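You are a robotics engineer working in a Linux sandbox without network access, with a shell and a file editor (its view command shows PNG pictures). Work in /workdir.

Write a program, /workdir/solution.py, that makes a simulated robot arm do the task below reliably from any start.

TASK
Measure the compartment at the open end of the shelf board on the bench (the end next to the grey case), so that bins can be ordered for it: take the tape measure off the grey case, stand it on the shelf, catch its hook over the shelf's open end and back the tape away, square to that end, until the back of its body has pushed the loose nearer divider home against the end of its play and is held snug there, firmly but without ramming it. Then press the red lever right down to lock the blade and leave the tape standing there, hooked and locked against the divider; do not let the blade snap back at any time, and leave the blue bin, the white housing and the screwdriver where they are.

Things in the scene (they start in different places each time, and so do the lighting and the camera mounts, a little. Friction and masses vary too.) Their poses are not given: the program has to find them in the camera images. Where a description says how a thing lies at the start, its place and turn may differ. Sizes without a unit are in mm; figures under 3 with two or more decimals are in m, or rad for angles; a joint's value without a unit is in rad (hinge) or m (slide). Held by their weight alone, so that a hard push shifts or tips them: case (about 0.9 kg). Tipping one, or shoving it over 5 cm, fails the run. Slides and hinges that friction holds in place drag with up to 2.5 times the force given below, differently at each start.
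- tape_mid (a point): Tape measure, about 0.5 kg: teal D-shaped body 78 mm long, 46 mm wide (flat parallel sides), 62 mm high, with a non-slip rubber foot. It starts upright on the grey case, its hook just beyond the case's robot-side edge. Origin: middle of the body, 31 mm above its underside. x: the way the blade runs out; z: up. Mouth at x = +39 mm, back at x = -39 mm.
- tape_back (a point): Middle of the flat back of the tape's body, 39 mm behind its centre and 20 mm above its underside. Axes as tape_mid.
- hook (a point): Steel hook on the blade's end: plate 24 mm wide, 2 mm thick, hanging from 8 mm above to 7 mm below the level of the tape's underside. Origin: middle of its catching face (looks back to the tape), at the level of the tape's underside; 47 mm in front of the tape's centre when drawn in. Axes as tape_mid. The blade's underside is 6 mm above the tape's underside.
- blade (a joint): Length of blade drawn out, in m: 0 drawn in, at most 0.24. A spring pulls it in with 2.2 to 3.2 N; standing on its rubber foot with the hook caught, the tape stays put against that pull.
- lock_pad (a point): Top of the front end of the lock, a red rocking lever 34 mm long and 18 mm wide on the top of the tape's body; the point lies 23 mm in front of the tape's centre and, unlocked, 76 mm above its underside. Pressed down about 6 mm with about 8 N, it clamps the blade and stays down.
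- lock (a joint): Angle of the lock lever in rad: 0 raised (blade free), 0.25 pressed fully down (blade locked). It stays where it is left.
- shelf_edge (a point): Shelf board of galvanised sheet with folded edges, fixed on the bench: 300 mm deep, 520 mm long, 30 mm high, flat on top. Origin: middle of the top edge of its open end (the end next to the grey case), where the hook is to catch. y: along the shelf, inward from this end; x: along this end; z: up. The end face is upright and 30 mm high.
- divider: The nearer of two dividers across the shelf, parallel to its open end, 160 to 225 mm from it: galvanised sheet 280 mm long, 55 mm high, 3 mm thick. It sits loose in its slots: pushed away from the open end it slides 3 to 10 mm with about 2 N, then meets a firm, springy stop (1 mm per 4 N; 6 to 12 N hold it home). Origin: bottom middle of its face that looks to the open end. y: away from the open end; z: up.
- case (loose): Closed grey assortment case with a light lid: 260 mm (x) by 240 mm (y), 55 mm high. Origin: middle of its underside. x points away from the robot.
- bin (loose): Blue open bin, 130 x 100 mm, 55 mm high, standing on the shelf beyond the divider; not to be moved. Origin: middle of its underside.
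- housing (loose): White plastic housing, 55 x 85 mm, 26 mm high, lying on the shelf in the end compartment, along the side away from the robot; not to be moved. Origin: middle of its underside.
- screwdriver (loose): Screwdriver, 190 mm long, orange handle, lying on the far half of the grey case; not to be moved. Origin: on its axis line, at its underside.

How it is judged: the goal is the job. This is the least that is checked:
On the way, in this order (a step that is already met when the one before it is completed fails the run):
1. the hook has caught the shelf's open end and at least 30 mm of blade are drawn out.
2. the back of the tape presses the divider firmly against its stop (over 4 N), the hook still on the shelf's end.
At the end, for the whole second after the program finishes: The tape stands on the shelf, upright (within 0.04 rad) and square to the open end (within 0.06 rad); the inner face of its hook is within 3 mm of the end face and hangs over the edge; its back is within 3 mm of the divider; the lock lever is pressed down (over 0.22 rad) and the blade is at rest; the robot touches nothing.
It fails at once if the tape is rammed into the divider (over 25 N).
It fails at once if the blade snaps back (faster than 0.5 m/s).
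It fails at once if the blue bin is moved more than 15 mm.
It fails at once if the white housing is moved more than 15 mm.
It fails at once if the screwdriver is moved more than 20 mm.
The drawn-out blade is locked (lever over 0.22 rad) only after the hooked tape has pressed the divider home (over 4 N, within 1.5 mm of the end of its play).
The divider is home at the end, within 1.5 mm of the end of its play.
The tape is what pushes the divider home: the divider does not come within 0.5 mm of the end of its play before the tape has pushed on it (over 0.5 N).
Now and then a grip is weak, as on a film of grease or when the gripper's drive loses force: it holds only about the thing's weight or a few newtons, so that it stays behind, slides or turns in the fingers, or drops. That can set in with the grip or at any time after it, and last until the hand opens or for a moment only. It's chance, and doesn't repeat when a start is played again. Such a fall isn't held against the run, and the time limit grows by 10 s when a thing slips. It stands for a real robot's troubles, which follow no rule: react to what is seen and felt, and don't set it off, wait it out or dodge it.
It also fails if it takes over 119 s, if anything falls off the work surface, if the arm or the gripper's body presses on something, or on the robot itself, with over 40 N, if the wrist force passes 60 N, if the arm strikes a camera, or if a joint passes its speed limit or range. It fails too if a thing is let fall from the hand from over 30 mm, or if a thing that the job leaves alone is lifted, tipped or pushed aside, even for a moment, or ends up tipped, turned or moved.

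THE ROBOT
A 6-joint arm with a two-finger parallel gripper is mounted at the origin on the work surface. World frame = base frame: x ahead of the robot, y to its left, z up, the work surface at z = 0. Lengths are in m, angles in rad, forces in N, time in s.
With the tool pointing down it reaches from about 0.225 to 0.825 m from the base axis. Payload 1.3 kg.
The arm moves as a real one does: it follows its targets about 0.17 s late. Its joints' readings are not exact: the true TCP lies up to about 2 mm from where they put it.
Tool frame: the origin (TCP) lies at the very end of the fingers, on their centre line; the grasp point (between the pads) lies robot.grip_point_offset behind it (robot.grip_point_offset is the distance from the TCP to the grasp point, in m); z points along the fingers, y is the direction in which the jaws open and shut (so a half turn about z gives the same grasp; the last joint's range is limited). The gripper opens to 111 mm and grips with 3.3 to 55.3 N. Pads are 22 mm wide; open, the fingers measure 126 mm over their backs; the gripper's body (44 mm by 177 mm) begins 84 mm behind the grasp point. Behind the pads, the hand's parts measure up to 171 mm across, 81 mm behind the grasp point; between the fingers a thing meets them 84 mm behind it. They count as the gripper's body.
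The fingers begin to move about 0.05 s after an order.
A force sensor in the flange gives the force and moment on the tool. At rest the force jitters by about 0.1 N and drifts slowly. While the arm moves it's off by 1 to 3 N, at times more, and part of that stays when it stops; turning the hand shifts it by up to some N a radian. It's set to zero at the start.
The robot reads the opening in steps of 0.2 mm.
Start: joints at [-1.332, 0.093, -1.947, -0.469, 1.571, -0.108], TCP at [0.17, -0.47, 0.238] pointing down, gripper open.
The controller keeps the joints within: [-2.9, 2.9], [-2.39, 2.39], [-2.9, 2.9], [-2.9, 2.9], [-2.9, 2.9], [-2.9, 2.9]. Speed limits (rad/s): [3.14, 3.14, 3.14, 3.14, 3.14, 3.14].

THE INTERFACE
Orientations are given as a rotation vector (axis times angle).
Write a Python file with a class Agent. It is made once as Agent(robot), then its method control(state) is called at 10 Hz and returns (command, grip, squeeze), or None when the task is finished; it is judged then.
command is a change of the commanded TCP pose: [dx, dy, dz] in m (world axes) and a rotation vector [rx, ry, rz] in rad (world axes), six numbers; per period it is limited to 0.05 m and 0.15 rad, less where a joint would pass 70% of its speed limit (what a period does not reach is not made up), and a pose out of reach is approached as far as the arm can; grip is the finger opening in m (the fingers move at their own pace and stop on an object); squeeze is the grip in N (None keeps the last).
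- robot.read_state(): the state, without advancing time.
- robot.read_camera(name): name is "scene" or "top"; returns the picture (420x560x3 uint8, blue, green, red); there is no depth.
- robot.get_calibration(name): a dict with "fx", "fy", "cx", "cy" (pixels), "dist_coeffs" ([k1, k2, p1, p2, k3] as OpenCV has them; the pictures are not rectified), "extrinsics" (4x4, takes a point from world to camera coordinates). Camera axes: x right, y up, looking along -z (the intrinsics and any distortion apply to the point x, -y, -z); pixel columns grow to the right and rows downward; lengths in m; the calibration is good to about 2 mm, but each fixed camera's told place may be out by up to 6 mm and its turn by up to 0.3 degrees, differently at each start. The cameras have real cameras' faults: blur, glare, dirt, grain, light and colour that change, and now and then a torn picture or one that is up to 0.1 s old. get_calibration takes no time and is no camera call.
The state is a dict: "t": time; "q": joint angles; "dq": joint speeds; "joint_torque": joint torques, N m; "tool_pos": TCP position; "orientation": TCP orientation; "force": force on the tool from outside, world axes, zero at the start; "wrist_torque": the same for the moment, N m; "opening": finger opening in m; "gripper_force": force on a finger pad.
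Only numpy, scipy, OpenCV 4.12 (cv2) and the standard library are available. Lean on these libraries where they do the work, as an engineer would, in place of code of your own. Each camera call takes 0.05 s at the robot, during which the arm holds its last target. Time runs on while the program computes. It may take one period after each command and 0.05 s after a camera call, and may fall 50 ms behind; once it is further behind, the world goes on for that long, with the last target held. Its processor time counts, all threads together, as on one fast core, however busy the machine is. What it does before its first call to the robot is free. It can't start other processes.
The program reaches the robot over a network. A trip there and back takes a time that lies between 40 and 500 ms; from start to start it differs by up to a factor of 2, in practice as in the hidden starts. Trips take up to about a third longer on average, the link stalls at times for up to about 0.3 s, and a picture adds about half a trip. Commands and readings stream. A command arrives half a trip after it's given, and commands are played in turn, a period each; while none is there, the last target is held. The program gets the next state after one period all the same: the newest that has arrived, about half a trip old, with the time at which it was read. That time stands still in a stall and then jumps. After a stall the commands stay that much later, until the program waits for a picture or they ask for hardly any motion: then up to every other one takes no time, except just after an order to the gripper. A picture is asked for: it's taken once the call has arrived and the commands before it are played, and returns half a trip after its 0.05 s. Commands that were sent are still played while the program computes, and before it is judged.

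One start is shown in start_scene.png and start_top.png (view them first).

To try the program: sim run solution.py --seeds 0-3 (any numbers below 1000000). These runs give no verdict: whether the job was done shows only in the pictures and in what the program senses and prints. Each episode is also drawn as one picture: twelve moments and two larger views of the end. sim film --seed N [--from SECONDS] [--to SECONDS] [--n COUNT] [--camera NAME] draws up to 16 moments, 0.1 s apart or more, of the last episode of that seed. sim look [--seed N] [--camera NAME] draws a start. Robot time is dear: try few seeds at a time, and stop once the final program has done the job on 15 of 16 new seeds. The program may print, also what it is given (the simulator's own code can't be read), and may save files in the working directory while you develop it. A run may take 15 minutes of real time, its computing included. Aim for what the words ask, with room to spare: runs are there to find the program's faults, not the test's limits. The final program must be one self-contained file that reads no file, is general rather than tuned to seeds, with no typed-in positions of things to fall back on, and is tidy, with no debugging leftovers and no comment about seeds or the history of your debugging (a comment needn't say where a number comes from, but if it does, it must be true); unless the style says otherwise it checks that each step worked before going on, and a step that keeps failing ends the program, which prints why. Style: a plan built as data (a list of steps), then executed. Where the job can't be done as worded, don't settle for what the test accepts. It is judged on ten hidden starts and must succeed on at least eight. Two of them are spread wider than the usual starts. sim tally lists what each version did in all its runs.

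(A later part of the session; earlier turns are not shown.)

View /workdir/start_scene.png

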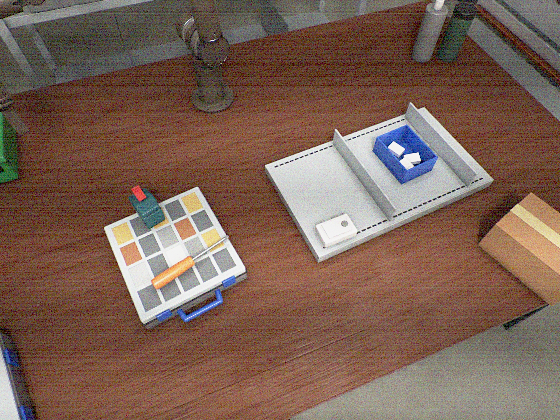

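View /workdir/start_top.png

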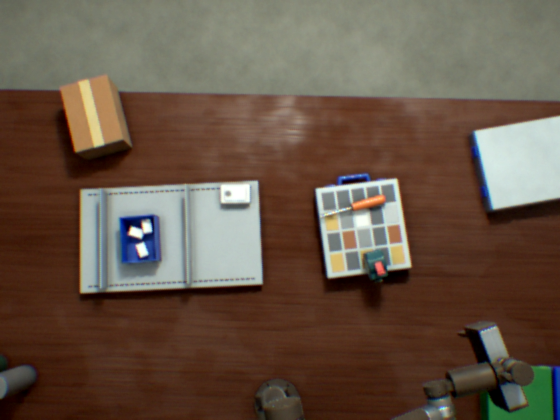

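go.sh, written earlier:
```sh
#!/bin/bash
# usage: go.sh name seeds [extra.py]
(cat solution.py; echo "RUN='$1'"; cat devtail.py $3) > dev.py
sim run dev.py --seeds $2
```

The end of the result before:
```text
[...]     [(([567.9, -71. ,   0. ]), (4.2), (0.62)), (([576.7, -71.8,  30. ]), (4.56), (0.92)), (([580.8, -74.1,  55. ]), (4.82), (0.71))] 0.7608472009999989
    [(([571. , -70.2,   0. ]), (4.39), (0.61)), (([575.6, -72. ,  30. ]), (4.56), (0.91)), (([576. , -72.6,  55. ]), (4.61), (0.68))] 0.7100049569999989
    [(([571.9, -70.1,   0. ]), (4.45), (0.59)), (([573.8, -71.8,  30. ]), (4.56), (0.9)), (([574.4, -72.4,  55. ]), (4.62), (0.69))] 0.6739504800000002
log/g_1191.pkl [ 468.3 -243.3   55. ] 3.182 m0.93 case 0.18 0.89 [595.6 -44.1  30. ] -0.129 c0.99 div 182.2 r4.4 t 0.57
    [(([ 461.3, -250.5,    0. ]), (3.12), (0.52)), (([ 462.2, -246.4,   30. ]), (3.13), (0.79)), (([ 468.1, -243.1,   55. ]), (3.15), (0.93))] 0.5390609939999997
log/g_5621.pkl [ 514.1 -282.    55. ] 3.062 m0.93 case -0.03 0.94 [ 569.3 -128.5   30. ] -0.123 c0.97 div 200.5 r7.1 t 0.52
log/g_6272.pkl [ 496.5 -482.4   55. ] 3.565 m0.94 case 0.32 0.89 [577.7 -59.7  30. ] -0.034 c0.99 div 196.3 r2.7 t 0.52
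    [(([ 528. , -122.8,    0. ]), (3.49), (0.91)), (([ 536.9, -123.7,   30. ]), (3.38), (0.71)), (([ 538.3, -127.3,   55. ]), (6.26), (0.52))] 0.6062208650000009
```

```bash
cd /workdir && cat solution.py
```

```bash
cd /workdir && cat go.sh devtail.py x2.py faults.json stats.py; ls; sim tally
```

```text
"""Measure the shelf's end compartment with the tape measure and leave the tape locked there.

The job is the list PLAN at the end of this file. Every step checks its own result; a step that
fails names a way back into the plan, and one that keeps failing ends the program.
"""
import copy
from collections import Counter, deque, namedtuple

import cv2
import numpy as np
from scipy.ndimage import gaussian_filter1d
from scipy.optimize import least_squares
from scipy.spatial.transform import Rotation
from scipy.special import expit

PERIOD = 0.1
PICTURE_SIZE = (560, 420)
UP = np.array([0.0, 0.0, 1.0])

# The things (m, N). The tape's frame has its origin in the middle of its underside.
SHELF_SIZE, SHELF_TOP = (0.300, 0.520), 0.030
CASE_SIZE, CASE_TOP = (0.260, 0.240), 0.055
DIVIDER_LENGTH, DIVIDER_HEIGHT, DIVIDER_THICKNESS = 0.280, 0.055, 0.003
DIVIDER_RANGE, DIVIDER_PLAY = (0.150, 0.235), 0.010
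TAPE_WEIGHT = 5.5
TAPE_WIDTH, TAPE_BACK, TAPE_HOOK, BLADE_HEIGHT = 0.046, 0.039, 0.047, 0.006
LEVER_PAD, LEVER_TRAVEL = np.array([0.023, 0.0, 0.076]), 0.006
LEVER_MAX_FORCE = 20.0
TAPE_BODY = 1e-3 * np.array([(x, y, z) for y in (-20, 20) for x, z in
                             ((33, 2), (39, 20), (39, 38), (5, 62), (-26, 62), (-39, 49), (-39, 2))])
TAPE_LEVER = 1e-3 * np.array([(x, y, z) for y in (-9, 9) for x, z in
                              ((27, 74.5), (27, 71.5), (-6, 66.5), (-6, 63.5))])

# How the job is done (m, rad, N).
OPEN, FIRM, LIGHT, LOOSE = 0.076, 45.0, 8.0, 3.3
GRASP_HEIGHT = 0.015        # fingertips above the tape's underside: low, near the blade's pull
LIFT = 0.030                # carrying height above the case
LANE = 0.025                # the tape runs this far to the robot's side of the shelf's middle
STAND_INSET = 0.026         # tape's middle inside the open end, which leaves the hook overhanging
HOVER = 0.0024              # the rubber foot is kept just clear of the shelf while backing away
NOSE_DOWN = 0.014           # keeps the hook well down on the end face as the blade gets long
DIVIDER_GAP = 0.008         # the quick part of the stroke ends this far from the divider
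DRAW_SPEED, PUSH_SPEED, PRESS_SPEED = 0.020, 0.004, 0.002
HOME_FORCE = 9.0            # presses the divider against its stop

# How the arm gives way.
WRIST_GIVE = 0.002          # rad of tilt per N of side force at the fingertips
OUTWARD_GIVE = 0.0003       # m away from the base per N of upward force
SHOULDER_SAG = 0.0012       # m that the hand sinks while the shoulder reverses to draw it inward


class StepFailed(Exception):
    """A step's check failed. `recovery` overrides the step's usual way back into the plan."""

    def __init__(self, reason, recovery=None):
        super().__init__(reason)
        self.recovery = recovery


def require(condition, reason, recovery=None):
    if not condition:
        raise StepFailed(reason, recovery)


def wrap(angle, period=2 * np.pi):
    return (angle + period / 2) % period - period / 2


def rot_z(angle):
    c, s = np.cos(angle), np.sin(angle)
    return np.array([[c, -s, 0], [s, c, 0], [0, 0, 1]])


def azimuth(point):
    return np.arctan2(point[1], point[0])


def grid(xs, ys, z):
    return np.stack(np.broadcast_arrays(xs[:, None], ys[None, :], z), -1)


def box(xs, ys, zs):
    return np.array([(x, y, z) for x in xs for y in ys for z in zs])


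class Pose(namedtuple("Pose", "pos yaw")):
    """An upright frame."""

    def to_world(self, points):
        return np.asarray(points) @ rot_z(self.yaw).T + self.pos

    def to_local(self, points):
        return (np.asarray(points) - self.pos) @ rot_z(self.yaw)

    def axis(self, index):
        return rot_z(self.yaw)[:, index]


# ---------------------------------------------------------------------------------- seeing

def in_picture(pixels):
    return ((pixels >= 0) & (pixels < PICTURE_SIZE)).all(-1)


class Camera:
    """Pinhole model, for pictures that have been undistorted."""

    def __init__(self, calibration):
        c = calibration
        self.matrix = np.array([[c["fx"], 0, c["cx"]], [0, c["fy"], c["cy"]], [0, 0, 1.0]])
        self.distortion = np.asarray(c["dist_coeffs"], float)
        extrinsics = np.asarray(c["extrinsics"], float)
        self.rotation = np.diag([1.0, -1.0, -1.0]) @ extrinsics[:3, :3]
        self.centre = -extrinsics[:3, :3].T @ extrinsics[:3, 3]

    def corrected(self, shift, turn):
        camera = copy.copy(self)
        camera.centre = self.centre + shift
        camera.rotation = cv2.Rodrigues(turn)[0] @ self.rotation
        return camera

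    def project(self, points):
        p = (points - self.centre) @ self.rotation.T @ self.matrix.T
        return p[..., :2] / p[..., 2:]

    def sees(self, points):
        return in_picture(self.project(points))

    def on_plane(self, pixels, z):
        rays = np.insert(pixels, 2, 1.0, axis=-1) @ np.linalg.inv(self.matrix).T @ self.rotation
        return self.centre + rays * (z - self.centre[2]) / rays[..., 2:]

    def sample(self, picture, points):
        """The picture's values at a 2-D array of world points."""
        return cv2.remap(picture, self.project(points).astype(np.float32), None,
                         cv2.INTER_LINEAR, borderMode=cv2.BORDER_REPLICATE)

    def cover(self, corners, pixels, softness=0.55):
        """How far (0 to 1) each pixel is covered by the convex solid with these corners."""
        outline = self.project(corners)
        outline = outline[cv2.convexHull(outline.astype(np.float32), returnPoints=False)[:, 0]]
        edges = np.roll(outline, -1, axis=0) - outline
        normals = edges[:, ::-1] * [1, -1] / np.linalg.norm(edges, axis=1, keepdims=True)
        return expit(((normals * outline).sum(1)[:, None] - normals @ pixels.T).min(0) / softness)


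View = namedtuple("View", "camera picture")


def peak(xs, ys):
    """Place of the maximum, interpolated between the samples."""
    i = int(np.clip(np.argmax(ys), 1, len(ys) - 2))
    a, b, c = ys[i - 1:i + 2]
    return xs[i] + (xs[1] - xs[0]) * np.clip(0.5 * (a - c) / min(a - 2 * b + c, -1e-9), -1, 1)


def find_rectangle(views, size, z, around, reach):
    """Pose (up to a half turn) and edge contrast of a light rectangle on the brown bench."""
    step = 0.005
    half = round((reach + np.hypot(*size) / 2) / step)
    axis = np.arange(-half, half + 1) * step
    offsets = grid(axis, axis, 0.0)
    middle = np.array([around[0], around[1], z])
    plan = sum(camera.sample(np.log(cv2.GaussianBlur(picture[..., 0], (0, 0), 1) + 15), middle + offsets)
               for camera, picture in views)
    within_reach = np.linalg.norm(offsets, axis=-1) <= reach
    a, b = (round(side / 2 / step) for side in size)
    best, contrast = None, -np.inf
    for yaw in np.arange(-np.pi / 2, np.pi / 2, 0.035):
        turn = cv2.getRotationMatrix2D((half, half), -np.degrees(yaw), 1)
        turned = cv2.warpAffine(plan, turn, plan.shape, borderMode=cv2.BORDER_REPLICATE)
        gx, gy = (np.clip(np.roll(turned, -2, k) - np.roll(turned, 2, k), -1, 1) for k in (0, 1))
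        gx, gy = cv2.blur(gx, (2 * b + 1, 3)), cv2.blur(gy, (3, 2 * a + 1))
        sides = np.array([np.roll(gx, a, 0), -np.roll(gx, -a, 0), np.roll(gy, b, 1), -np.roll(gy, -b, 1)])
        score = (sides.mean(0) + sides.min(0)) / 2 * within_reach
        cell = np.unravel_index(score.argmax(), score.shape)
        if score[cell] > contrast:
            best, contrast = Pose(middle + rot_z(yaw) @ offsets[cell], yaw), score[cell]
    return best, contrast


def shelf_outline(view, board):
    """Pixels on the board's outline, their sides' normals, and how wide the side face looks there."""
    camera, blue = view.camera, np.ascontiguousarray(view.picture[..., 0])
    across, strip = np.arange(-0.025, 0.025, 0.001), np.linspace(-0.015, 0.015, 15)
    half = np.array([*SHELF_SIZE, 0]) / 2
    pixels, normals, faces = [], [], []
    for normal in np.array([(1, 0, 0), (-1, 0, 0), (0, 1, 0), (0, -1, 0)], float):
        along = np.cross(UP, normal)
        for share in np.linspace(-0.75, 0.75, 6):
            point = half * (normal + share * along)
            patch = point + across[:, None, None] * normal + strip[None, :, None] * along
            fall = -gaussian_filter1d(camera.sample(blue, board.to_world(patch)).mean(1), 1.5, order=1)
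            pixels.append(camera.project(board.to_world(point + peak(across, fall) * normal)))
            normals.append(normal)
            faces.append(max((board.to_local(camera.centre) - point) @ normal, 0) * SHELF_TOP / camera.centre[2])
    return np.array(pixels), np.array(normals), np.array(faces)


def adjust_cameras(views, board):
    """Refine the board's pose and correct the camera mounts so that both views agree on it."""
    outlines = [shelf_outline(view, board) for view in views]
    half = np.array([*SHELF_SIZE, 0]) / 2
    spread = np.array([0.003] * 3 + [0.002] * 3 + [0.002])     # place, turn, bloom of bright edges

    def unpack(x):
        errors = x[3:].reshape(len(views), -1)
        cameras = [view.camera.corrected(e[:3], e[3:6]) for view, e in zip(views, errors)]
        return Pose(board.pos + [x[0], x[1], 0], board.yaw + x[2]), cameras, errors

    def residuals(x):
        pose, cameras, errors = unpack(x)
        parts = []
        for camera, error, (pixels, normals, faces) in zip(cameras, errors, outlines):
            outside = (pose.to_local(camera.on_plane(pixels, SHELF_TOP)) * normals).sum(1) - np.abs(normals) @ half
            parts += [error / spread, (outside - error[6] - faces / 2) / (0.0015 + faces)]
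        return np.concatenate(parts)

    fit = least_squares(residuals, np.zeros(3 + len(spread) * len(views)), loss="soft_l1", f_scale=2, x_scale=0.003)
    return unpack(fit.x)[:2]


def find_divider(view, shelf):
    """Distance from the open end to the divider's face, from the bright ridge of its top edge."""
    ys = np.arange(DIVIDER_RANGE[0] - 0.005, DIVIDER_RANGE[1] + 0.005, 0.0005)
    far_end = -np.sign(shelf.to_local(view.camera.centre)[0]) * DIVIDER_LENGTH / 2

    def profile(start, stop):
        points = grid(np.linspace(start, stop, 40) * far_end, ys, DIVIDER_HEIGHT)
        return view.camera.sample(view.picture, shelf.to_world(points))[..., 0].mean(0)

    # The far end of the edge stands out against the bench, whatever the shadows on the shelf do.
    ridge = -gaussian_filter1d(profile(1, -0.8) + profile(0.98, 0.85), 3, order=2)
    return peak(ys, ridge) - DIVIDER_THICKNESS, ridge.max()


def colour_maps(picture):
    """How much each pixel looks like the red lever and like the teal body."""
    b, g, r = cv2.split(cv2.GaussianBlur(picture, (0, 0), 0.9))
    red = np.maximum(r - g - np.maximum(g - b, 0), 0)
    teal = np.maximum(np.minimum(g, b) - r - 0.5 * np.abs(g - b), 0) / (np.maximum(g, b) + 20)
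    return red, teal


class TapeFit:
    """Fits the outlines of the tape's body and lever to the colours around a point."""

    def __init__(self, views, around, hidden_by=()):
        self.patches = []
        for camera, picture in (view for view in views if view.camera.sees(around + 0.035 * UP)):
            radius = int(0.075 * camera.matrix[0, 0] / np.linalg.norm(around - camera.centre))
            corner = np.round(camera.project(around + 0.035 * UP)) - radius
            patch = cv2.getRectSubPix(picture, (2 * radius + 1,) * 2, tuple(corner + radius))
            pixels = corner + np.indices(patch.shape[:2])[::-1].reshape(2, -1).T
            visible = in_picture(pixels)
            for solid in hidden_by:
                visible &= camera.cover(solid, pixels) < 0.3
            red, teal = (values.ravel()[visible] for values in colour_maps(patch))
            self.patches.append((camera, pixels[visible], self.stretch(red, 88, 15, 50),
                                 self.stretch(teal, 50, 100, 0.10)))

    @staticmethod
    def stretch(values, background, count, least_span):
        """Scale from 0 at the background's percentile to 1 at the `count` strongest pixels."""
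        low = np.percentile(values, background)
        span = max(np.partition(values, -count)[-count] - low, least_span)
        return np.clip(((values - low) / span - 0.12) / 0.6, 0, 1)

    def compare(self, pose):
        """The model's cover and the picture's colours, pixel by pixel."""
        model, seen = [], []
        for camera, pixels, red, teal in self.patches:
            lever = camera.cover(pose.to_world(TAPE_LEVER), pixels)
            body = camera.cover(pose.to_world(TAPE_BODY), pixels) * (1 - lever)
            model += [lever, 0.4 * body]
            seen += [red, 0.4 * teal]
        return np.concatenate(model), np.concatenate(seen)

    def match(self, pose):
        model, seen = self.compare(pose)
        return 2 * model @ seen / max(model @ model + seen @ seen, 1e-9)

    def refine(self, guess, turn=True):
        """The best pose near the guess, at its height, and its match (0 to 1)."""
        def moved(x):
            return Pose(guess.pos + [x[0] * 1e-3, x[1] * 1e-3, 0], guess.yaw + (0.03 * x[2] if turn else 0))

        def residuals(x):
            return np.r_[np.subtract(*self.compare(moved(x))), 0.1 * x]

        fit = least_squares(residuals, np.zeros(2 + turn), ftol=1e-3, max_nfev=20)
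        return moved(fit.x), self.match(moved(fit.x))


def find_standing_tape(views, floors):
    """Pose and match of the tape, standing on whichever of these floor heights suits the views best."""
    maps = []
    for camera, picture in views:
        red, teal = colour_maps(picture)
        colour = teal + 0.004 * np.maximum(red - 50, 0)
        maps.append(cv2.GaussianBlur(colour, (0, 0), 6) - cv2.GaussianBlur(colour, (0, 0), 14))
    results = []
    for floor in floors:
        points = grid(np.arange(0.0, 0.9, 0.003), np.arange(-0.8, 0.8, 0.003), floor + 0.040)
        score = sum(camera.sample(colour, points) * camera.sees(points) for (camera, _), colour in zip(views, maps))
        middle = np.r_[points[np.unravel_index(score.argmax(), score.shape)][:2], floor]
        fit = TapeFit(views, middle)
        guesses = sorted((Pose(middle, yaw) for yaw in np.arange(0, 2 * np.pi, np.pi / 8)), key=fit.match)
        results += [fit.refine(guess) for guess in guesses[-3:]]
    return max(results, key=lambda result: result[1])


def hand_solids(hand, opening, camera):
    """The gripper's body and the finger on the camera's side; `hand` lies at the fingertips."""
    side = np.sign(hand.to_local(camera.centre)[1])
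    body = box((-0.022, 0.022), (-0.089, 0.089), (0.095, 0.200))
    finger = box((-0.012, 0.012), side * (opening / 2 + np.array([0, 0.010])), (0, 0.095))
    return [hand.to_world(body), hand.to_world(finger)]


# ---------------------------------------------------------------------------------- moving

class Arm:
    """Motions as generators of commands, and the readings that go with them.

    The hand's pose is kept as that of the tape it holds or is about to hold: `yaw` is the way the
    blade runs out, `pitch` turns it nose down.
< truncated lines 328-580 >
....cameras["scene"].sees(self.held_tape.pos + 0.035 * UP):
            return
        seen, _ = self.look_near_hand(self.held_tape, 0.009)
        # The jaws centre the tape, so a sideways offset in the picture is the cameras' own error.
        error = self.held_tape.to_local(seen.pos)[1] * seen.axis(1)
        self.cameras = {name: camera.corrected(-error, np.zeros(3)) for name, camera in self.cameras.items()}
        self.shelf, self.case = (Pose(pose.pos - error, pose.yaw) for pose in (self.shelf, self.case))

    def carry(self):
        """Along the case's edge first and turning last, so the hook cannot catch if the tape sinks."""
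        arm = self.arm
        goal = self.hand_for(STAND_INSET, arm.pos[2])

        def lost():
            return not self.between_fingers()

        way = arm.hand.to_local(goal)
        if self.tape.pos[2] == CASE_TOP and way[0] < 0:
            sideways = np.sign(way[1]) * arm.hand.axis(1)
            clear = (self.case.pos - arm.pos) @ sideways + max(CASE_SIZE) / 2 + 0.025
            yield from arm.move(arm.pos + min(clear, abs(way[1])) * sideways, 0.16, until=lost)
        yield from arm.move(goal, 0.16, until=lost)
        yield from arm.move(goal, 0.16, self.square, until=lost)
        yield from arm.settle()
        require(not lost(), "the tape slipped out on the way to the shelf")
        self.unloaded = arm.side_force()
        self.note("carried", self.support())

    def stand(self):
        """Set the tape down in a slack grip, which limits the force and lets its foot lie flat."""
        arm = self.arm
        self.tape = Pose(self.shelf.to_world([self.lane, STAND_INSET, 0]), self.square)
        arm.squeeze = LIGHT
        yield from arm.move(self.hand_for(STAND_INSET, SHELF_TOP + GRASP_HEIGHT + 0.004), 0.035)
        arm.squeeze = LOOSE
        yield from arm.move(self.hand_for(STAND_INSET, SHELF_TOP + GRASP_HEIGHT - 0.003), 0.007)
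        yield from arm.settle()
        self.note("seat", self.support())
        require(self.support() > 2.5, "the tape does not stand on the shelf")
        yield from arm.set_fingers(0.0, FIRM)
        require(self.gripping(), "the grip on the standing tape is weak")
        self.stand_height = arm.state["tool_pos"][2]
        self.hold[2] = SHELF_TOP - self.stand_height
        seen, _ = self.look_near_hand(self.held_tape, 0.013)
        self.hold = arm.hand.to_local(seen.pos)
        self.note("hold", self.hold * 1e3, self.inset(seen))
        require(self.inset(seen) < TAPE_HOOK - 0.005, "the hook does not overhang the open end")

    def hover(self):
        """Raise the foot just clear. The joints stick when they reverse, so this takes some extra lift."""
        arm = self.arm
        self.on_track = True
        hook_is_free = self.inset(self.held_tape) < TAPE_HOOK - 0.005
        for extra in [0.006] if hook_is_free else [0.0, 0.001, 0.002]:
            yield from arm.move(np.r_[arm.pos[:2], self.stand_height + HOVER + extra], 0.015, self.square, NOSE_DOWN)
            if (yield from arm.wait_for(lambda: self.support() < 2.0, 2.0)):
                break
        yield from arm.move(np.r_[arm.pos[:2], self.stand_height + HOVER], 0.008)
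        if hook_is_free:
            yield from arm.settle()
        self.note("hover", extra, self.support(), self.resistance(), arm.state["tool_pos"][2] - self.stand_height)
        require(self.gripping() and self.support() < 3.0, "the tape did not come up with the hand")

    def back_away(self, goal):
        """Draw the tape back along its track; check that it came along and that the blade is out."""
        arm, along, strained = self.arm, self.shelf.axis(1), 0
        start = np.r_[arm.pos[:2], self.stand_height + HOVER]
        stroke = goal - self.shelf.to_local(start + rot_z(arm.yaw) @ self.hold)[1]
        for distance in np.arange(0, stroke, DRAW_SPEED * PERIOD)[1:]:
            strained = strained + 1 if self.support() > 3.0 or self.resistance() > 5.5 else max(strained - 1, 0)
            if strained > 4 or not self.gripping():
                break
            point = start + distance * along
            inward = -point @ along / np.linalg.norm(point[:2])
            yield arm.command(point + SHOULDER_SAG * np.clip(inward / 0.04, -0.3, 1) * UP)
        yield from arm.settle()
        self.note("back", self.support(), self.resistance(), arm.state["tool_pos"][2] - self.stand_height)
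        require(self.gripping(), "the grip gave way while backing away")
        seen, view = self.look_near_hand(self.held_tape, 0.006)
        self.hold = arm.hand.to_local(seen.pos)
        require(self.inset(seen) > goal - 0.010 and self.support() < 3.5, "the tape's foot drags on the shelf")
        if not self.blade_seen(view, seen) and self.resistance() < 1.5:
            self.on_track = False
            raise StepFailed("the hook did not catch the open end", "hook again")

    def catch_hook(self):
        yield from self.back_away(TAPE_HOOK + 0.045)
        self.blade_pull = float(np.clip(self.resistance(), 2.2, 3.5))

    def draw_blade(self):
        yield from self.back_away(self.divider - TAPE_BACK - DIVIDER_GAP)

    def push_divider(self):
        arm, step = self.arm, PUSH_SPEED * PERIOD
        support_before = self.support()

        def push():
            return self.resistance(2) - self.blade_pull

        def check_grip():
            beyond = self.inset(self.held_tape) + TAPE_BACK - self.divider
            require(self.gripping() and beyond < DIVIDER_PLAY + 0.008, "the tape slipped against the divider")
            # Friction on the divider bears a little of the weight; more than that is the foot.
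            require(self.support() - support_before < 3.0 + 0.5 * max(push(), 0), "the tape sank onto its foot")

        for _ in range(int(0.050 / step)):
            check_grip()
            if push() > HOME_FORCE - 1.5:
                break
            # The wrist gives under the load and would tip the hook up, so the hand leans against that.
            pitch = NOSE_DOWN + WRIST_GIVE * np.clip(self.resistance() - 5.0, 0, 10)
            yield arm.command(arm.pos + step * self.shelf.axis(1), pitch=pitch)
        yield from arm.settle()
        self.note("push", push(), self.inset(self.held_tape) + TAPE_BACK - self.divider, self.support() - support_before)
        check_grip()
        require(push() > 6.0, "the divider did not come to a firm stop")

    def release(self):
        """Stand the tape down while it is still held snug, then let go and shut the fingers above it."""
        arm = self.arm
        yield from self.relax()
        self.tape = Pose(np.r_[self.held_tape.pos[:2], SHELF_TOP], self.square)
        yield from arm.move(np.r_[arm.pos[:2], self.stand_height], 0.010, pitch=NOSE_DOWN / 2)
        yield from arm.creep(arm.pos - 0.006 * UP, 0.003, lambda: arm.state["tool_pos"][2] < self.stand_height + 0.0008)
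        yield from arm.wait(0.3)
        self.note("set", self.resistance(), arm.state["tool_pos"][2] - self.stand_height, self.support())
        yield from arm.set_fingers(OPEN, FIRM)
        yield from arm.move(np.r_[arm.pos[:2], SHELF_TOP + LEVER_PAD[2] + 0.020], 0.08, pitch=0.0)
        yield from arm.set_fingers(0.0, FIRM)
        seen, _ = self.look_near_hand(self.tape, 0.004)
        self.tape = Pose(self.tape.to_world([self.tape.to_local(seen.pos)[0], 0, 0]), self.square)

    def press_lever(self):
        """Press with the shut fingertips until the force rises well above what moves the lever."""
        arm = self.arm
        pad = self.tape.to_world(LEVER_PAD - [0, self.hold[1], 0])
        outward = rot_z(azimuth(pad))[:, 0]
        yield from arm.move(pad + 0.0035 * UP, 0.03)
        yield from arm.settle()
        free, free_side = arm.mean("force")[2], arm.side_force()
        sliding_force = 0.0 if self.lever_top is None else LEVER_MAX_FORCE
        for depth in np.arange(-0.0035, 0.024, PRESS_SPEED * PERIOD):
            force, height = arm.mean("force", 2)[2] - free, arm.state["tool_pos"][2]
            if self.lever_top is None and force > 2.5:
                self.lever_top = height
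            if self.lever_top is None or self.lever_top - height < 0.75 * LEVER_TRAVEL:
                sliding_force = max(sliding_force, force)
            bottomed = force > min(sliding_force, LEVER_MAX_FORCE) + 3.5
            if bottomed or height < pad[2] - LEVER_TRAVEL - 0.005:
                break
            yield arm.command(pad - depth * UP - OUTWARD_GIVE * max(force, 0) * outward)
        yield from arm.settle()
        height = arm.state["tool_pos"][2]
        self.note("press", sliding_force, arm.mean("force")[2] - free, pad[2] - height, self.lever_top - arm.state["tool_pos"][2], arm.side_force() - free_side, arm.state["tool_pos"] - pad)
        yield from arm.move(pad + 0.030 * UP, 0.07)
        require(bottomed and self.lever_top - height > LEVER_TRAVEL, "the lever did not go down to its stop")

    def inspect(self):
        yield from self.step_back()
        views = [self.look(name, 2) for name in self.cameras]
        seen, match = TapeFit(views, self.tape.pos).refine(self.tape)
        divider, _ = find_divider(views[0], self.shelf)
        gap = divider - TAPE_BACK - self.inset(seen)
        self.note("final", self.tape.to_local(seen.pos) * 1e3, wrap(seen.yaw - self.square), match, "gap", gap, "moved", divider - self.divider)
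        require(match > 0.7 and abs(gap) < 0.005, "the tape is not seen standing against the divider")
        require(any([self.blade_seen(view, seen) for view in views]), "the blade is not seen drawn out")
        print(f"The compartment is about {1000 * divider:.0f} mm long, by the cameras.")

    # ---- steps of the recoveries

    def relax(self):
        """Take back what the commands have run ahead of the loaded arm."""
        arm = self.arm
        yield from arm.move(np.r_[arm.state["tool_pos"][:2], arm.pos[2]], 0.020, pitch=min(arm.pitch, NOSE_DOWN))
        yield from arm.settle()

    def let_go(self):
        """Let the tape, if it still hangs between the fingers, down until it stands; then open."""
        arm = self.arm
        if self.on_track:
            arm.squeeze = LOOSE
            yield from self.relax()
        elif self.between_fingers():
            arm.squeeze = LIGHT
            lowest = np.r_[arm.pos[:2], self.tape.pos[2] + GRASP_HEIGHT - 0.002]
            yield from arm.creep(lowest, 0.020, lambda: self.support() > TAPE_WEIGHT)
            yield from arm.wait(0.5)
        yield from arm.set_fingers(OPEN, LIGHT)

    def recentre(self):
        """Move the open fingers along the track to the middle of the tape that stands between them."""
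        arm = self.arm
        expected = Pose(np.r_[self.held_tape.pos[:2], SHELF_TOP], self.square)
        view = self.look("scene", 2)
        fit = TapeFit([view], expected.to_world([0.015, 0, 0]), hand_solids(arm.hand, arm.state["opening"], view.camera))
        guesses = [Pose(expected.to_world([along, 0, 0]), self.square) for along in np.arange(-0.010, 0.046, 0.005)]
        seen, match = fit.refine(max(guesses, key=fit.match), turn=False)
        along, across, _ = expected.to_local(seen.pos)
        self.note("recentre", along, across, match)
        require(match > 0.7 and abs(across) < 0.008, "the tape is not seen between the fingers")
        self.tape = Pose(np.r_[arm.hand.to_world([self.hold[0] + along, 0, 0])[:2], SHELF_TOP], self.square)
        yield from arm.move(np.r_[self.tape.pos[:2], SHELF_TOP + GRASP_HEIGHT - 0.002], 0.03, pitch=0.0)
        yield from arm.settle()

    def step_back(self):
        """Take the hand up and aside, out of both cameras' view of the tape."""
        arm = self.arm
        yield from arm.move(np.r_[arm.pos[:2], max(arm.pos[2], 0.15)], 0.10)
        yield from arm.move(rot_z(azimuth(self.tape.pos) - 0.6) @ [0.36, 0, 0.22], 0.22)
        yield from arm.wait(0.3)

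    def find_tape(self):
        yield from self.step_back()
        views = [self.look(name, 2) for name in self.cameras]
        self.tape, match = find_standing_tape(views, [0.0, SHELF_TOP, CASE_TOP])
        self.note("refind", self.tape, match)
        require(match > 0.75, "the tape is not seen standing upright")
        x, inset, _ = self.shelf.to_local(self.tape.pos)
        self.on_track |= bool(self.tape.pos[2] == SHELF_TOP and abs(wrap(self.tape.yaw - self.square)) < 0.15
                              and abs(x - self.lane) < 0.030 and 0.010 < inset < TAPE_HOOK - 0.006)


Step = namedtuple("Step", "action recovery skip_if", defaults=[None])
Recovery = namedtuple("Recovery", "steps resume_at")


def on_track(job):
    return job.on_track


PLAN = [
    Step(Job.survey, "survey again"),
    Step(Job.reach, "pick again"),
    Step(Job.grasp, "pick again"),
    Step(Job.lift, "pick again", skip_if=on_track),
    Step(Job.carry, "pick again", skip_if=on_track),
    Step(Job.stand, "pick again", skip_if=on_track),
    Step(Job.hover, "grip again"),
    Step(Job.catch_hook, "grip again"),
    Step(Job.draw_blade, "grip again"),
    Step(Job.push_divider, "grip again"),
    Step(Job.release, "pick again"),
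    Step(Job.press_lever, "press again"),
    Step(Job.inspect, "inspect again"),
]
RECOVERIES = {
    "survey again": Recovery([], Job.survey),
    "pick again": Recovery([Step(Job.let_go, "pick again"), Step(Job.find_tape, "pick again")], Job.reach),
    "grip again": Recovery([Step(Job.let_go, "pick again"), Step(Job.recentre, "pick again")], Job.grasp),
    "hook again": Recovery([], Job.lift),
    "press again": Recovery([], Job.press_lever),
    "inspect again": Recovery([], Job.inspect),
}
MAX_FAILURES = 3


class Agent:
    def __init__(self, robot):
        self.arm = Arm()
        self.job = Job(robot, self.arm)
        self.commands = self.execute()
        self.current = None

    def execute(self):
        queue, failures = deque(PLAN), Counter()
        while queue:
            step = self.current = queue.popleft()
            if step.skip_if and step.skip_if(self.job):
                continue
            try:
                yield from step.action(self.job)
            except StepFailed as failure:
                name, route = step.action.__name__, failure.recovery or step.recovery
                failures[name] += 1
                if failures[name] >= MAX_FAILURES:
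                    print(f"Stopped: {name} keeps failing: {failure}")
                    return
                print(f"{self.arm.state['t']:.1f} s, {name}: {failure}; {route}")
                recovery = RECOVERIES[route]
                resume = [planned.action for planned in PLAN].index(recovery.resume_at)
                queue = deque(recovery.steps + PLAN[resume:])
        print("Done: the tape stands hooked and locked against the divider.")

    def control(self, state):
        self.arm.update(state)
        command = next(self.commands, None)
        return None if command is None else (command, self.arm.grip, self.arm.squeeze)
```

```text
#!/bin/bash
# usage: go.sh name seeds [extra.py]
(cat solution.py; echo "RUN='$1'"; cat devtail.py $3) > dev.py
sim run dev.py --seeds $2

# ---------------- dev logging
import pickle, os
np.set_printoptions(precision=3, suppress=True, linewidth=200)
_Agent = Agent
class _R:
    def __init__(s, r, a): s.r, s.a = r, a
    def __getattr__(s, k): return getattr(s.r, k)
    def read_camera(s, n):
        im = s.r.read_camera(n); s.a.dump(('pic', s.a.tag(), n, im, s.r.read_state(), s.a.arm.yaw)); return im
class Agent(_Agent):
    def __init__(s, robot):
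        cal = {n: robot.get_calibration(n) for n in ('scene', 'top')}
        s.name = 'log/%s_%04d.pkl' % (RUN, int(abs(cal['top']['extrinsics'][0, 3]) * 1e9) % 10000)
        s.f = open(s.name, 'wb'); print(s.name); s.dump(('cal', cal)); s.last = None; s.t0 = 0
        super().__init__(_R(robot, s))
        s.job.note = lambda *w: print('  %.1f' % s.arm.state['t'], *[round(float(x), 4) if isinstance(x, (float, np.floating)) else x for x in w])
    def tag(s): return s.current.action.__name__
    def dump(s, o): pickle.dump(o, s.f); s.f.flush()
    def control(s, st):
        out = super().control(st)
        if s.tag() != s.last:
            s.last = s.tag(); s.t0 = st['t']; j = s.job
            if j.shelf: s.dump(('info', dict(cams={n: vars(c) for n, c in j.cameras.items()}, shelf=tuple(j.shelf), div=j.divider, tape=tuple(j.tape))))
        s.dump(('st', s.tag(), st, s.arm.pos, s.arm.yaw))
        if out is None: print('end t=%.1f' % st['t'])
        return out and inject(s, st, out)
def inject(s, st, out): return out
# fake slips: (step, ticks into step, duration ticks or None = until the hand opens)
import json
FAULTS=json.load(open('faults.json'))
_ctl=Agent.control
def control(s,st):
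    if not hasattr(s,'fl'): s.fl=list(FAULTS[str(int(s.name[-8:-4]))]); s.n=0; s.on=0; s.pt=None; s.spoof=0
    if s.spoof>0 and s.arm.grip==0 and 0.0455<st['opening']<.05: st=dict(st,opening=.0457,gripper_force=45.)
    s.spoof-=1
    out=_ctl(s,st)
    if out is None: return None
    s.n=s.n+1 if s.tag()==s.pt else 0; s.pt=s.tag()
    if s.fl and s.fl[0][0]==s.tag() and s.n==s.fl[0][1]: s.on=s.fl.pop(0)[2] or 9999; print('  FAULT',s.tag(),'%.1f'%st['t'])
    if out[1]>0: s.on=0
    if s.on>0: s.on-=1; s.spoof=9; return out[0],.0468,out[2]
    return out
Agent.control=control
_rs=_R.__getattr__
def read_state(r):
    st=r.r.read_state()
    return dict(st,opening=.0457,gripper_force=45.) if getattr(r.a,'spoof',0)>0 and 0.0455<st['opening']<.05 else st
_R.read_state=read_state
{"1191":[["lift",0,null],["draw_blade",5,null]],"6272":[["carry",20,10]],"5621":[["catch_hook",8,4],["push_divider",30,4]]}
# hook engagement estimate and side forces from logs
from plot import load
import numpy as np,sys
from scipy.spatial.transform import Rotation as R
for f in sys.argv[1:]:
    o=load(f); info=[e for e in o if e[0]=='info'][0][1]; o=[e for e in o if e[0]=='st']
    S=R.from_rotvec([0,0,info['shelf'][1]]); rows=[]; last=None; z0=None; T={}
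    for _,tag,st,p,h in o:
        T[tag]=T.get(tag,0)+.1
        m=(R.from_rotvec([0,0,-h])*R.from_rotvec(st['orientation'])).as_matrix(); pitch=-m[0,2]
        if tag=='hover' and last!='hover': z0,p0=st['tool_pos'][2],pitch
        last=tag
        if tag in('hover','catch_hook','draw_blade','push_divider'):
            L=S.inv().apply(st['tool_pos']-info['shelf'][0])[1]; dz=st['tool_pos'][2]-z0
            if L>40e-3: rows.append((7-dz*1e3+(pitch-p0)*max(L,.047)*1e3,dz*1e3,st['t']))
    r=np.array(rows); i=r[:,0].argmin()
    print(f,'engage min %.1f at %.1f max %.1f; dz %.1f..%.1f'%(r[i,0],r[i,2],r[:,0].max(),r[:,1].min(),r[:,1].max()),' '.join('%s %.0f'%(k[:5],v) for k,v in T.items()))
data
dev.py
devtail.py
exp1.py
f.txt
faults.json
fin.py
g.txt
go.sh
grab.py
jt.py
kin.npy
kin.py
log
ori.py
pics
plot.py
pv.py
res.pkl
solution.py
start_scene.png
start_top.png
stats.py
t1.py
t2.py
t3.py
t4.py
t5.py
t6.py
t7.py
t8.py
v.png
v2.png
v_scene.png
v_top.png
view.py
view2.py
vis.py
x1.py
x2.py
versions 1-1: 2 runs
version 2, grab.py: 12 runs, on seeds 2-13; peak wrist force 0 N, highest fall 0 mm, largest shift of a thing to be left alone 0 mm
version 3, grab.py: 8 runs, on seeds 2-9; peak wrist force 0 N, highest fall 0 mm, largest shift of a thing to be left alone 0 mm
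version 4, exp1.py: 1 runs, on seeds 3; peak wrist force 60 N, highest fall 0 mm, largest shift of a thing to be left alone 68 mm
version 5, exp1.py: 1 runs, on seeds 3; peak wrist force 9 N, highest fall 0 mm, largest shift of a thing to be left alone 0 mm
version 6, dev.py: 1 runs, on seeds 3; peak wrist force 9 N, highest fall 0 mm, largest shift of a thing to be left alone 0 mm
version 7, dev.py: 1 runs, on seeds 8; peak wrist force 13 N, highest fall 0 mm, largest shift of a thing to be left alone 0 mm
version 8, dev.py: 1 runs, on seeds 0; peak wrist force 17 N, highest fall 0 mm, largest shift of a thing to be left alone 0 mm
version 9, dev.py: 1 runs, on seeds 0; peak wrist force 19 N, highest fall 0 mm, largest shift of a thing to be left alone 0 mm
version 10, dev.py: 2 runs, on seeds 1-2; peak wrist force 18 N, highest fall 0 mm, largest shift of a thing to be left alone 0 mm
version 11, dev.py: 1 runs, on seeds 2; peak wrist force 14 N, highest fall 0 mm, largest shift of a thing to be left alone 0 mm
version 12, dev.py: 4 runs, on seeds 2,4-6; peak wrist force 16 N, highest fall 0 mm, largest shift of a thing to be left alone 0 mm
version 13, dev.py: 3 runs, on seeds 2,4,6; peak wrist force 24 N, highest fall 46 mm, largest shift of a thing to be left alone 0 mm
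The program as it stands hasn't run.
```

```bash
cd /workdir && sed -n 322,585p solution.py
```

```text

class Arm:
    """Motions as generators of commands, and the readings that go with them.

    The hand's pose is kept as that of the tape it holds or is about to hold: `yaw` is the way the
    blade runs out, `pitch` turns it nose down.
    """
    FLANGE_TO_TCP = 0.185
    SERVO_LAG = 0.35

    def __init__(self):
        self.states = deque(maxlen=4)
        self.grip, self.squeeze = OPEN, FIRM
        self.trip = 0.5
        self.pos = self.sent_pos = self.sent_rotation = None
        self.yaw = self.pitch = self.flip = 0.0

    def update(self, state):
        if not self.states or state["t"] > self.state["t"]:
            self.states.append(state)
        if self.pos is None:
            self.adopt_reading()
            self.pos, self.yaw = self.sent_pos, azimuth(self.sent_rotation.apply([1, 0, 0]))

    @property
    def state(self):
        return self.states[-1]

    def mean(self, key, count=3):
        return np.mean([state[key] for state in list(self.states)[-count:]], axis=0)

    @property
    def hand(self):
        return Pose(self.state["tool_pos"], self.yaw)

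    def side_force(self, count=3):
        """Horizontal force near the fingertips, from the wrist's moment (steadier than its force)."""
        return np.cross(UP, self.mean("wrist_torque", count)) / self.FLANGE_TO_TCP

    def adopt_reading(self):
        """Take the pose read, at rest and free, as the one commanded: the next command removes the offset."""
        self.sent_pos = self.state["tool_pos"].copy()
        self.sent_rotation = Rotation.from_rotvec(self.state["orientation"])

    def choose_flip(self, yaw, at):
        """With an empty hand, pick the half turn that keeps the last joint nearest its middle."""
        flip = azimuth(at) + wrap(yaw - azimuth(at), np.pi) - yaw
        self.yaw, self.flip = self.yaw + self.flip - flip, flip

    def command(self, pos, yaw=None, pitch=None):
        self.pos = pos
        self.yaw = self.yaw if yaw is None else yaw
        self.pitch = self.pitch if pitch is None else pitch
        rotation = Rotation.from_euler("ZYZ", [self.yaw, self.pitch, self.flip]) * Rotation.from_rotvec([np.pi, 0, 0])
        change = np.r_[pos - self.sent_pos, (rotation * self.sent_rotation.inv()).as_rotvec()]
        self.sent_pos, self.sent_rotation = pos, rotation
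        return change

    def move(self, pos, speed, yaw=None, pitch=None, until=None):
        """A smooth straight move at this mean speed; it ends early when `until()` holds."""
        start = np.r_[self.pos, self.yaw, self.pitch]
        if yaw is not None:
            straight_wrist = azimuth(pos) - self.flip
            yaw = straight_wrist + wrap(yaw - straight_wrist)
        change = np.r_[pos, self.yaw if yaw is None else yaw, self.pitch if pitch is None else pitch] - start
        count = int(np.ceil(max(np.linalg.norm(change[:3]) / speed, abs(change[3]) / 0.8, 0.3) / PERIOD))
        for share in 0.5 - 0.5 * np.cos(np.pi * np.arange(1, count + 1) / count):
            if until and until():
                return
            now = start + share * change
            yield self.command(now[:3], *now[3:])

    def creep(self, pos, speed, until):
        """A straight move at a steady speed, which keeps the overrun short when `until()` ends it."""
        count = int(np.ceil(np.linalg.norm(pos - self.pos) / (speed * PERIOD)))
        for point in np.linspace(self.pos, pos, count + 1)[1:]:
            if until():
                return
            yield self.command(point)

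    def wait(self, seconds):
        for _ in range(round(seconds / PERIOD)):
            yield self.command(self.pos)

    def settle(self):
        """Wait until the readings show the arm and fingers at rest after the last command."""
        arrival = self.state["t"] + self.trip + self.SERVO_LAG
        for _ in range(30):
            yield self.command(self.pos)
            older = self.states[max(len(self.states) - 3, 0)]
            if (self.state["t"] >= arrival and abs(self.state["opening"] - older["opening"]) < 0.0005
                    and np.linalg.norm(self.state["tool_pos"] - older["tool_pos"]) < 0.0004):
                return

    def wait_for(self, condition, seconds):
        for _ in range(round(seconds / PERIOD)):
            if condition():
                return True
            yield self.command(self.pos)
        return False

    def set_fingers(self, grip, squeeze):
        self.grip, self.squeeze = grip, squeeze
        yield from self.settle()


# ---------------------------------------------------------------------------------- the job

class Job:
    """The steps of the plan. Each is a generator of commands that raises StepFailed if it went wrong."""

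    def __init__(self, robot, arm):
        self.robot, self.arm = robot, arm
        self.told_cameras = {name: Camera(robot.get_calibration(name)) for name in ("scene", "top")}
        self.cameras = dict(self.told_cameras)
        self.shelf = self.case = None   # the shelf's frame lies on its open end, y inward
        self.divider = None             # its distance from the open end before it is pushed
        self.lane = None                # the tape's track, as x in the shelf's frame
        self.tape = None                # where the tape was last seen or left standing
        self.hold = None                # the tape's origin in the hand's frame
        self.on_track = False           # the tape is in place on the shelf; its blade may be out
        self.unloaded = None            # side force with nothing pulling at the tape
        self.hanging = None             # vertical force with the tape's weight in the hand
        self.blade_pull = None
        self.stand_height = None        # height of the fingertips when the held tape stands
        self.lever_top = None           # height of the fingertips when they first met the lever

    def note(self, *words):
        pass

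    # ---- looking

    def look(self, name, count=1):
        """The median of some pictures, which also times the trip to the robot."""
        pictures, times = [], []
        for _ in range(count):
            pictures.append(self.robot.read_camera(name))
            self.arm.update(self.robot.read_state())
            times.append(self.arm.state["t"])
        if count > 2:
            self.arm.trip = float(np.clip((np.diff(times).mean() - 0.05) / 1.5, 0.1, 0.7))
        camera = self.cameras[name]
        picture = np.median(pictures, axis=0).astype(np.float32)
        return View(camera, cv2.undistort(picture, camera.matrix, camera.distortion))

    def look_near_hand(self, expected, tolerance, turn=False):
        """The tape's pose and the view, if the scene camera shows it about as expected, else None."""
        for count in (1, 3):
            view = self.look("scene", count)
            hidden_by = hand_solids(self.arm.hand, self.arm.state["opening"], view.camera)
            pose, match = TapeFit([view], expected.pos, hidden_by).refine(expected, turn)
            along, across, _ = expected.to_local(pose.pos)
            self.note("near", along * 1e3, across * 1e3, pose.yaw - expected.yaw, match)
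            if match > 0.55 and abs(along) < tolerance and abs(across) < 0.012:
                return pose, view
        raise StepFailed("the tape is not seen where it should be")

    @property
    def held_tape(self):
        return Pose(self.arm.hand.to_world(self.hold), self.arm.yaw)

    @property
    def square(self):
        """The tape's yaw when its blade runs straight out over the open end."""
        return self.shelf.yaw - np.pi / 2

    def inset(self, tape):
        return self.shelf.to_local(tape.pos)[1]

    def blade_seen(self, view, tape):
        """Whether a yellow strip lies between the open end and the tape."""
        ahead = np.linspace(TAPE_HOOK + 0.010, self.inset(tape) - 0.008, 20)
        across = np.arange(-0.030, 0.031, 0.002)
        b, g, r = view.camera.sample(view.picture, tape.to_world(grid(ahead, across, BLADE_HEIGHT))).mean(0).T
        yellow = (np.minimum(r, g) - b) / (g + 20)
        self.note("blade", yellow.max() - np.median(yellow), across[yellow.argmax()], np.median(yellow))
        return yellow.max() - np.median(yellow) > 0.03

    # ---- feeling

    def between_fingers(self):
        return abs(self.arm.state["opening"] - TAPE_WIDTH) < 0.003

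    def gripping(self):
        return self.between_fingers() and self.arm.state["gripper_force"] > FIRM / 2

    def resistance(self, count=3):
        """Force that holds the tape back from moving into the shelf."""
        return (self.unloaded - self.arm.side_force(count)) @ self.shelf.axis(1)

    def support(self):
        """Upward force on the held tape from what is under it."""
        return self.arm.mean("force")[2] - self.hanging

    def hand_for(self, inset, height):
        """Fingertip position that puts the held tape's middle on its track, this far inside the end."""
        point = self.shelf.to_world([self.lane, inset, 0]) - rot_z(self.square) @ self.hold
        return np.r_[point[:2], height]

    # ---- steps of the plan

    def survey(self):
        yield from self.arm.wait(PERIOD)
        self.cameras = dict(self.told_cameras)
        views = [self.look(name, 3) for name in self.cameras]
        board, contrast = find_rectangle(views, SHELF_SIZE, SHELF_TOP, (0.5, 0.0), 0.5)
        self.note("board", board, contrast)
        require(contrast > 0.3, "the shelf is not found")
        board, cameras = adjust_cameras(views, board)
        self.cameras = dict(zip(self.cameras, cameras))
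        views = [View(camera, view.picture) for camera, view in zip(cameras, views)]

        self.tape, match = find_standing_tape(views, [CASE_TOP])
        self.note("tape", self.tape, match)
        require(match > 0.7, "the tape is not seen on the case")
        self.case, contrast = find_rectangle(views, CASE_SIZE, CASE_TOP, self.tape.pos, 0.16)
        self.note("case", self.case, contrast)
        require(contrast > 0.3, "the case is not found")

        inward = Pose(board.pos, board.yaw + (np.pi if board.to_local(self.case.pos)[1] > 0 else 0))
        self.shelf = Pose(inward.to_world([0, -SHELF_SIZE[1] / 2, 0]), inward.yaw)
        self.lane = LANE * np.sign(self.shelf.to_local(np.zeros(3))[0])
        self.divider, ridge = find_divider(views[0], self.shelf)
        self.note("divider", self.divider, ridge, self.shelf, self.arm.trip)
        require(ridge > 0.5, "the divider is not found")

    def reach(self):
        arm, tape = self.arm, self.tape
        yaw = self.square if self.on_track else tape.yaw
        arm.grip = OPEN
        arm.choose_flip(yaw, tape.pos)
        yield from arm.move(tape.pos + (LEVER_PAD[2] + 0.025) * UP, 0.25, yaw, 0.0)
        yield from arm.settle()
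        arm.adopt_reading()
        empty = arm.mean("force")[2]

        def blocked():
            return arm.mean("force", 2)[2] - empty > 7.0

        yield from arm.move(tape.pos + GRASP_HEIGHT * UP, 0.05, until=blocked)
        yield from arm.settle()
        require(not blocked(), "the fingers came down on something")

    def grasp(self):
        arm = self.arm
        self.unloaded, self.hanging = arm.side_force(), arm.mean("force")[2] - TAPE_WEIGHT
        yield from arm.set_fingers(0.0, FIRM)
        self.stand_height = arm.state["tool_pos"][2]
        self.hold = arm.hand.to_local(self.tape.pos) * [1, 0, 1]
        self.note("hold", arm.hand.to_local(self.tape.pos) * 1e3, arm.side_force() - self.unloaded)
        require(self.gripping(), "the fingers did not close firmly on the tape's sides")

    def lift(self):
        arm = self.arm
        yield from arm.move(np.r_[arm.pos[:2], CASE_TOP + LIFT + GRASP_HEIGHT], 0.04)
        yield from arm.settle()
        self.note("lift", self.support())
        require(self.gripping() and self.support() < 3.0, "the tape did not come up with the hand")
        if not self.cameras["scene"].sees(self.held_tape.pos + 0.035 * UP):
            return
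        seen, _ = self.look_near_hand(self.held_tape, 0.009)
        # The jaws centre the tape, so a sideways offset in the picture is the cameras' own error.
        error = self.held_tape.to_local(seen.pos)[1] * seen.axis(1)
        self.cameras = {name: camera.corrected(-error, np.zeros(3)) for name, camera in self.cameras.items()}
```

```bash
cd /workdir && python3 - <<'E'
s=open('solution.py').read()
s=s.replace("""                                 self.stretch(teal, 50, 100, 0.10)))

""","""                                 self.stretch(teal, 50, 100, 0.10)))
        require(self.patches, "the tape is out of the cameras' view")

""")
s=s.replace('''"""The tape's pose and the view, if the scene camera shows it about as expected, else None."""''','''"""The tape's pose and the scene camera's view, which must show it about as expected."""''')
open('solution.py','w').write(s)
E
./go.sh h 7,9; ./go.sh i 4 x2.py; python3 stats.py log/h_* log/i_*
```

```text
seed 7: ran (66.42 s, 0.32 s of it while the program computed)
  peaks (forces smoothed over 0.04 s; joint_speed as a share of its limit): {'wrist_N': 14.9, 'joint_speed': 0.52}
  printed:
    log/h_3324.pkl
      3.7 board Pose(pos=array([0.499, 0.221, 0.03 ]), yaw=np.float64(-0.0657963267949)) 0.9693
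      3.7 tape Pose(pos=array([ 0.384, -0.258,  0.055]), yaw=np.float64(3.074592184916631)) 0.9417
      3.7 case Pose(pos=array([ 0.49 , -0.33 ,  0.055]), yaw=np.float64(-0.0657963267949)) 0.9091
      3.7 divider 0.2134 3.9979 Pose(pos=array([ 0.475, -0.036,  0.03 ]), yaw=np.float64(-0.08159775113697393)) 0.4
      10.1 hold [  0.809  -0.307 -15.615] [ 0.232 -0.574  0.   ]
      11.9 lift -0.8411
      12.6 near 1.0371 -1.0612 0.0 0.9759
      17.5 carried -0.1741
      20.9 seat 10.623
      22.4 near -5.7998 -1.4597 0.0 0.909
      22.4 hold [ -4.99   -1.457 -13.961] 0.0327
      25.4 hover 0.006 0.4388 0.0743 0.003
      29.3 back 0.2625 3.3698 0.0027
      30.0 near 2.6399 -0.0838 0.0 0.9415
      30.0 blade 0.094 -0.01 -0.0166
      34.6 back 0.1356 3.9372 0.0026
      35.3 near 0.4578 -1.2852 0.0 0.9364
      35.3 blade 0.0783 -0.008 -0.0135
      42.2 push 9.2271 0.0064 2.1326
      44.8 set 9.3697 0.0001 3.3998
      49.4 near 1.9286 1.1362 0.0 0.9693
      60.0 press 5.395 13.1865 0.0076 0.0075 [-6.691 -1.65   0.   ] [ 0.002 -0.002 -0.008]
      65.0 final [1.128 1.113 0.   ] 0.0121 0.9202 gap 0.0015 moved 0.0041
      65.0 blade 0.0701 0.004 -0.01
      65.0 blade 0.1096 -0.01 0.0221
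    The compartment is about 218 mm long, by the cameras.
    Done: the tape stands hooked and locked against the divider.
    end t=62.5
seed 9: ran (82.09 s, 0.78 s of it while the program computed)
  peaks (forces smoothed over 0.04 s; joint_speed as a share of its limit): {'wrist_N': 15.63, 'joint_speed': 0.41}
  printed:
    log/h_5792.pkl
      2.6 board Pose(pos=array([0.531, 0.123, 0.03 ]), yaw=np.float64(0.07420367320509969)) 0.9266
      2.6 tape Pose(pos=array([ 0.457, -0.378,  0.055]), yaw=np.float64(3.440318962237592)) 0.9494
      2.6 case Pose(pos=array([ 0.548, -0.324,  0.055]), yaw=np.float64(0.38920367320509897)) 0.872
      2.6 divider 0.2158 6.6326 Pose(pos=array([ 0.555, -0.136,  0.03 ]), yaw=np.float64(0.0813920924092583)) 0.2861
      9.3 hold [ -1.561  -1.869 -15.428] [ 0.04  -0.213  0.   ]
      11.4 lift 2.0192
      11.9 near -23.4897 -6.3412 0.0 0.9524
      13.2 near -23.59 -6.3581 0.0 0.9517
    13.2 s, lift: the tape is not seen where it should be; pick again
      20.5 refind Pose(pos=array([ 0.46 , -0.377,  0.055]), yaw=np.float64(3.4250519504517003)) 0.9449
      27.1 hold [ -1.011  -1.446 -15.492] [-0.454  0.144  0.   ]
      28.9 lift -1.2578
      29.4 near 2.252 -3.756 0.0 0.9519
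      34.1 carried -0.5318
      37.4 seat 11.1318
      38.6 near -3.812 0.5727 0.0 0.9261
      38.6 hold [ -4.829   0.569 -13.847] 0.0256
      41.4 hover 0.006 -0.1656 0.2796 0.0033
      45.2 back 0.7716 3.6251 0.0037
      45.7 near 1.9018 0.5122 0.0 0.8766
      45.7 blade 0.0956 -0.006 0.0247
      50.4 back 0.8194 4.4422 0.0035
      50.9 near -0.3 -0.6085 0.0 0.9195
      50.9 blade 0.0972 -0.004 0.0334
      57.9 push 8.6797 0.0054 0.6748
      61.9 set 8.4365 0.0013 2.5814
      66.3 near 0.7999 2.8218 0.0 0.959
      76.2 press 6.1373 12.0059 0.0078 0.0076 [ 0.866 -1.488  0.   ] [ 0.    -0.002 -0.008]
      80.7 final [1.666 4.35  0.   ] 0.0262 0.9344 gap 0.0016 moved 0.0036
      80.7 blade 0.0435 0.008 0.0195
      80.7 blade 0.0122 0.006 0.002
    The compartment is about 219 mm long, by the cameras.
    Done: the tape stands hooked and locked against the divider.
    end t=78.7
seed 7 drawn, picture: /workdir/pics/film_40_7.png
seed 9 drawn, picture: /workdir/pics/film_40_9.png
2 run
seed 4: ran (104.18 s, 0.68 s of it while the program computed)
  peaks (forces smoothed over 0.04 s; joint_speed as a share of its limit): {'wrist_N': 12.69, 'joint_speed': 0.48}
  printed:
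    log/i_1191.pkl
      2.5 board Pose(pos=array([0.63 , 0.214, 0.03 ]), yaw=np.float64(-0.13579632679489984)) 0.9888
      2.5 tape Pose(pos=array([ 0.468, -0.243,  0.055]), yaw=np.float64(3.1822006692525937)) 0.9286
      2.5 case Pose(pos=array([ 0.587, -0.283,  0.055]), yaw=np.float64(0.17920367320509945)) 0.8873
      2.5 divider 0.1822 4.4213 Pose(pos=array([ 0.596, -0.044,  0.03 ]), yaw=np.float64(-0.12935515254437105)) 0.25
      8.7 hold [  0.329  -0.144 -15.075] [ 0.922 -0.763  0.   ]
      FAULT lift 8.7
      10.3 lift 4.3894
    10.3 s, lift: the tape did not come up with the hand; pick again
      17.1 refind Pose(pos=array([ 0.468, -0.243,  0.055]), yaw=np.float64(3.1648760003987455)) 0.929
      23.2 hold [  0.022   0.034 -14.968] [-0.477  0.246 -0.   ]
      25.1 lift -1.5102
      25.6 near 0.6394 -0.0629 0.0 0.9
      30.3 carried -1.0229
      33.5 seat 10.6555
      34.8 near -5.5299 -4.4681 0.0 0.9219
      34.8 hold [ -5.506  -4.47  -14.359] 0.0304
      37.3 hover 0.006 11.9992 -0.4609 0.0071
    37.3 s, hover: the tape did not come up with the hand; grip again
      40.1 recentre -0.0006 -0.0014 0.9153
      42.1 hold [ -0.777   0.285 -13.078] [-1.099  0.213  0.   ]
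      44.8 hover 0.006 0.7436 0.0884 0.0033
      48.5 back 0.3764 3.4157 0.0022
      49.1 near 1.9005 -5.4674 0.0 0.9417
      49.1 blade 0.0785 0.012 0.0084
      FAULT draw_blade 49.6
      51.2 back 5.6161 0.1709 0.0026
      51.7 near 18.3132 1.3965 0.0 0.9642
      53.0 near 18.2865 1.3957 0.0 0.964
    53.0 s, draw_blade: the tape is not seen where it should be; grip again
      55.7 recentre 0.017 -0.0001 0.9642
      58.0 hold [ -1.793  -0.196 -13.053] [ 1.095 -0.135  0.   ]
      59.0 hover 0.0 0.0047 2.7352 0.0011
      59.7 back 2.4639 0.4699 0.0033
      60.2 near 5.0953 -4.2135 0.0 0.9464
      60.2 blade 0.0742 0.012 0.0093
      62.1 back 5.5944 2.2828 0.0069
      62.5 near 19.7438 2.116 0.0 0.9601
      63.8 near 19.7672 2.1205 0.0 0.96
    63.8 s, draw_blade: the tape is not seen where it should be; grip again
      67.1 recentre 0.019 -0.0007 0.9609
      69.5 hold [ -1.362  -0.207 -13.196] [ 0.568 -0.39   0.   ]
      70.4 hover 0.0 -1.3768 2.9872 0.0011
      71.0 back -1.9219 2.7516 0.0015
      71.5 near 1.2427 -6.0983 0.0 0.9347
      71.5 blade 0.0767 0.01 0.0085
      74.2 back -0.093 3.8191 0.0023
      74.7 near -0.2467 0.4315 0.0 0.9441
      74.7 blade 0.0638 0.01 0.0077
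      82.2 push 8.7054 0.0092 2.7348
      84.6 set 8.4883 0.0003 2.8847
      89.0 near -0.1629 0.8529 0.0 0.958
      98.2 press 4.9263 10.5272 0.008 0.0076 [-2.032 -5.245  0.   ] [-0.002 -0.002 -0.008]
      102.8 final [1.317 1.076 0.   ] 0.0362 0.9173 gap 0.0006 moved 0.0083
      102.8 blade 0.0654 0.006 0.015
      102.8 blade 0.1241 -0.008 0.0202
    The compartment is about 190 mm long, by the cameras.
    Done: the tape stands hooked and locked against the divider.
    end t=101.1
seed 4 drawn, picture: /workdir/pics/film_41_4.png
1 run
log/h_3324.pkl engage min 5.0 at 27.6 max 7.0; dz 1.6..2.8 surve 0 reach 5 grasp 1 lift 2 carry 5 stand 4 hover 3 catch 4 draw_ 5 push_ 7 relea 6 press 11 inspe 2
log/h_5792.pkl engage min 4.0 at 43.2 max 6.6; dz 3.3..3.8 surve 0 reach 11 grasp 2 lift 4 let_g 3 find_ 3 carry 5 stand 4 hover 3 catch 4 draw_ 5 push_ 7 relea 8 press 10 inspe 2
log/i_1191.pkl engage min 2.0 at 61.6 max 7.6; dz -0.0..6.9 surve 0 reach 10 grasp 4 lift 4 let_g 9 find_ 3 carry 5 stand 4 hover 7 recen 4 catch 5 draw_ 7 push_ 7 relea 6 press 10 inspe 2
```

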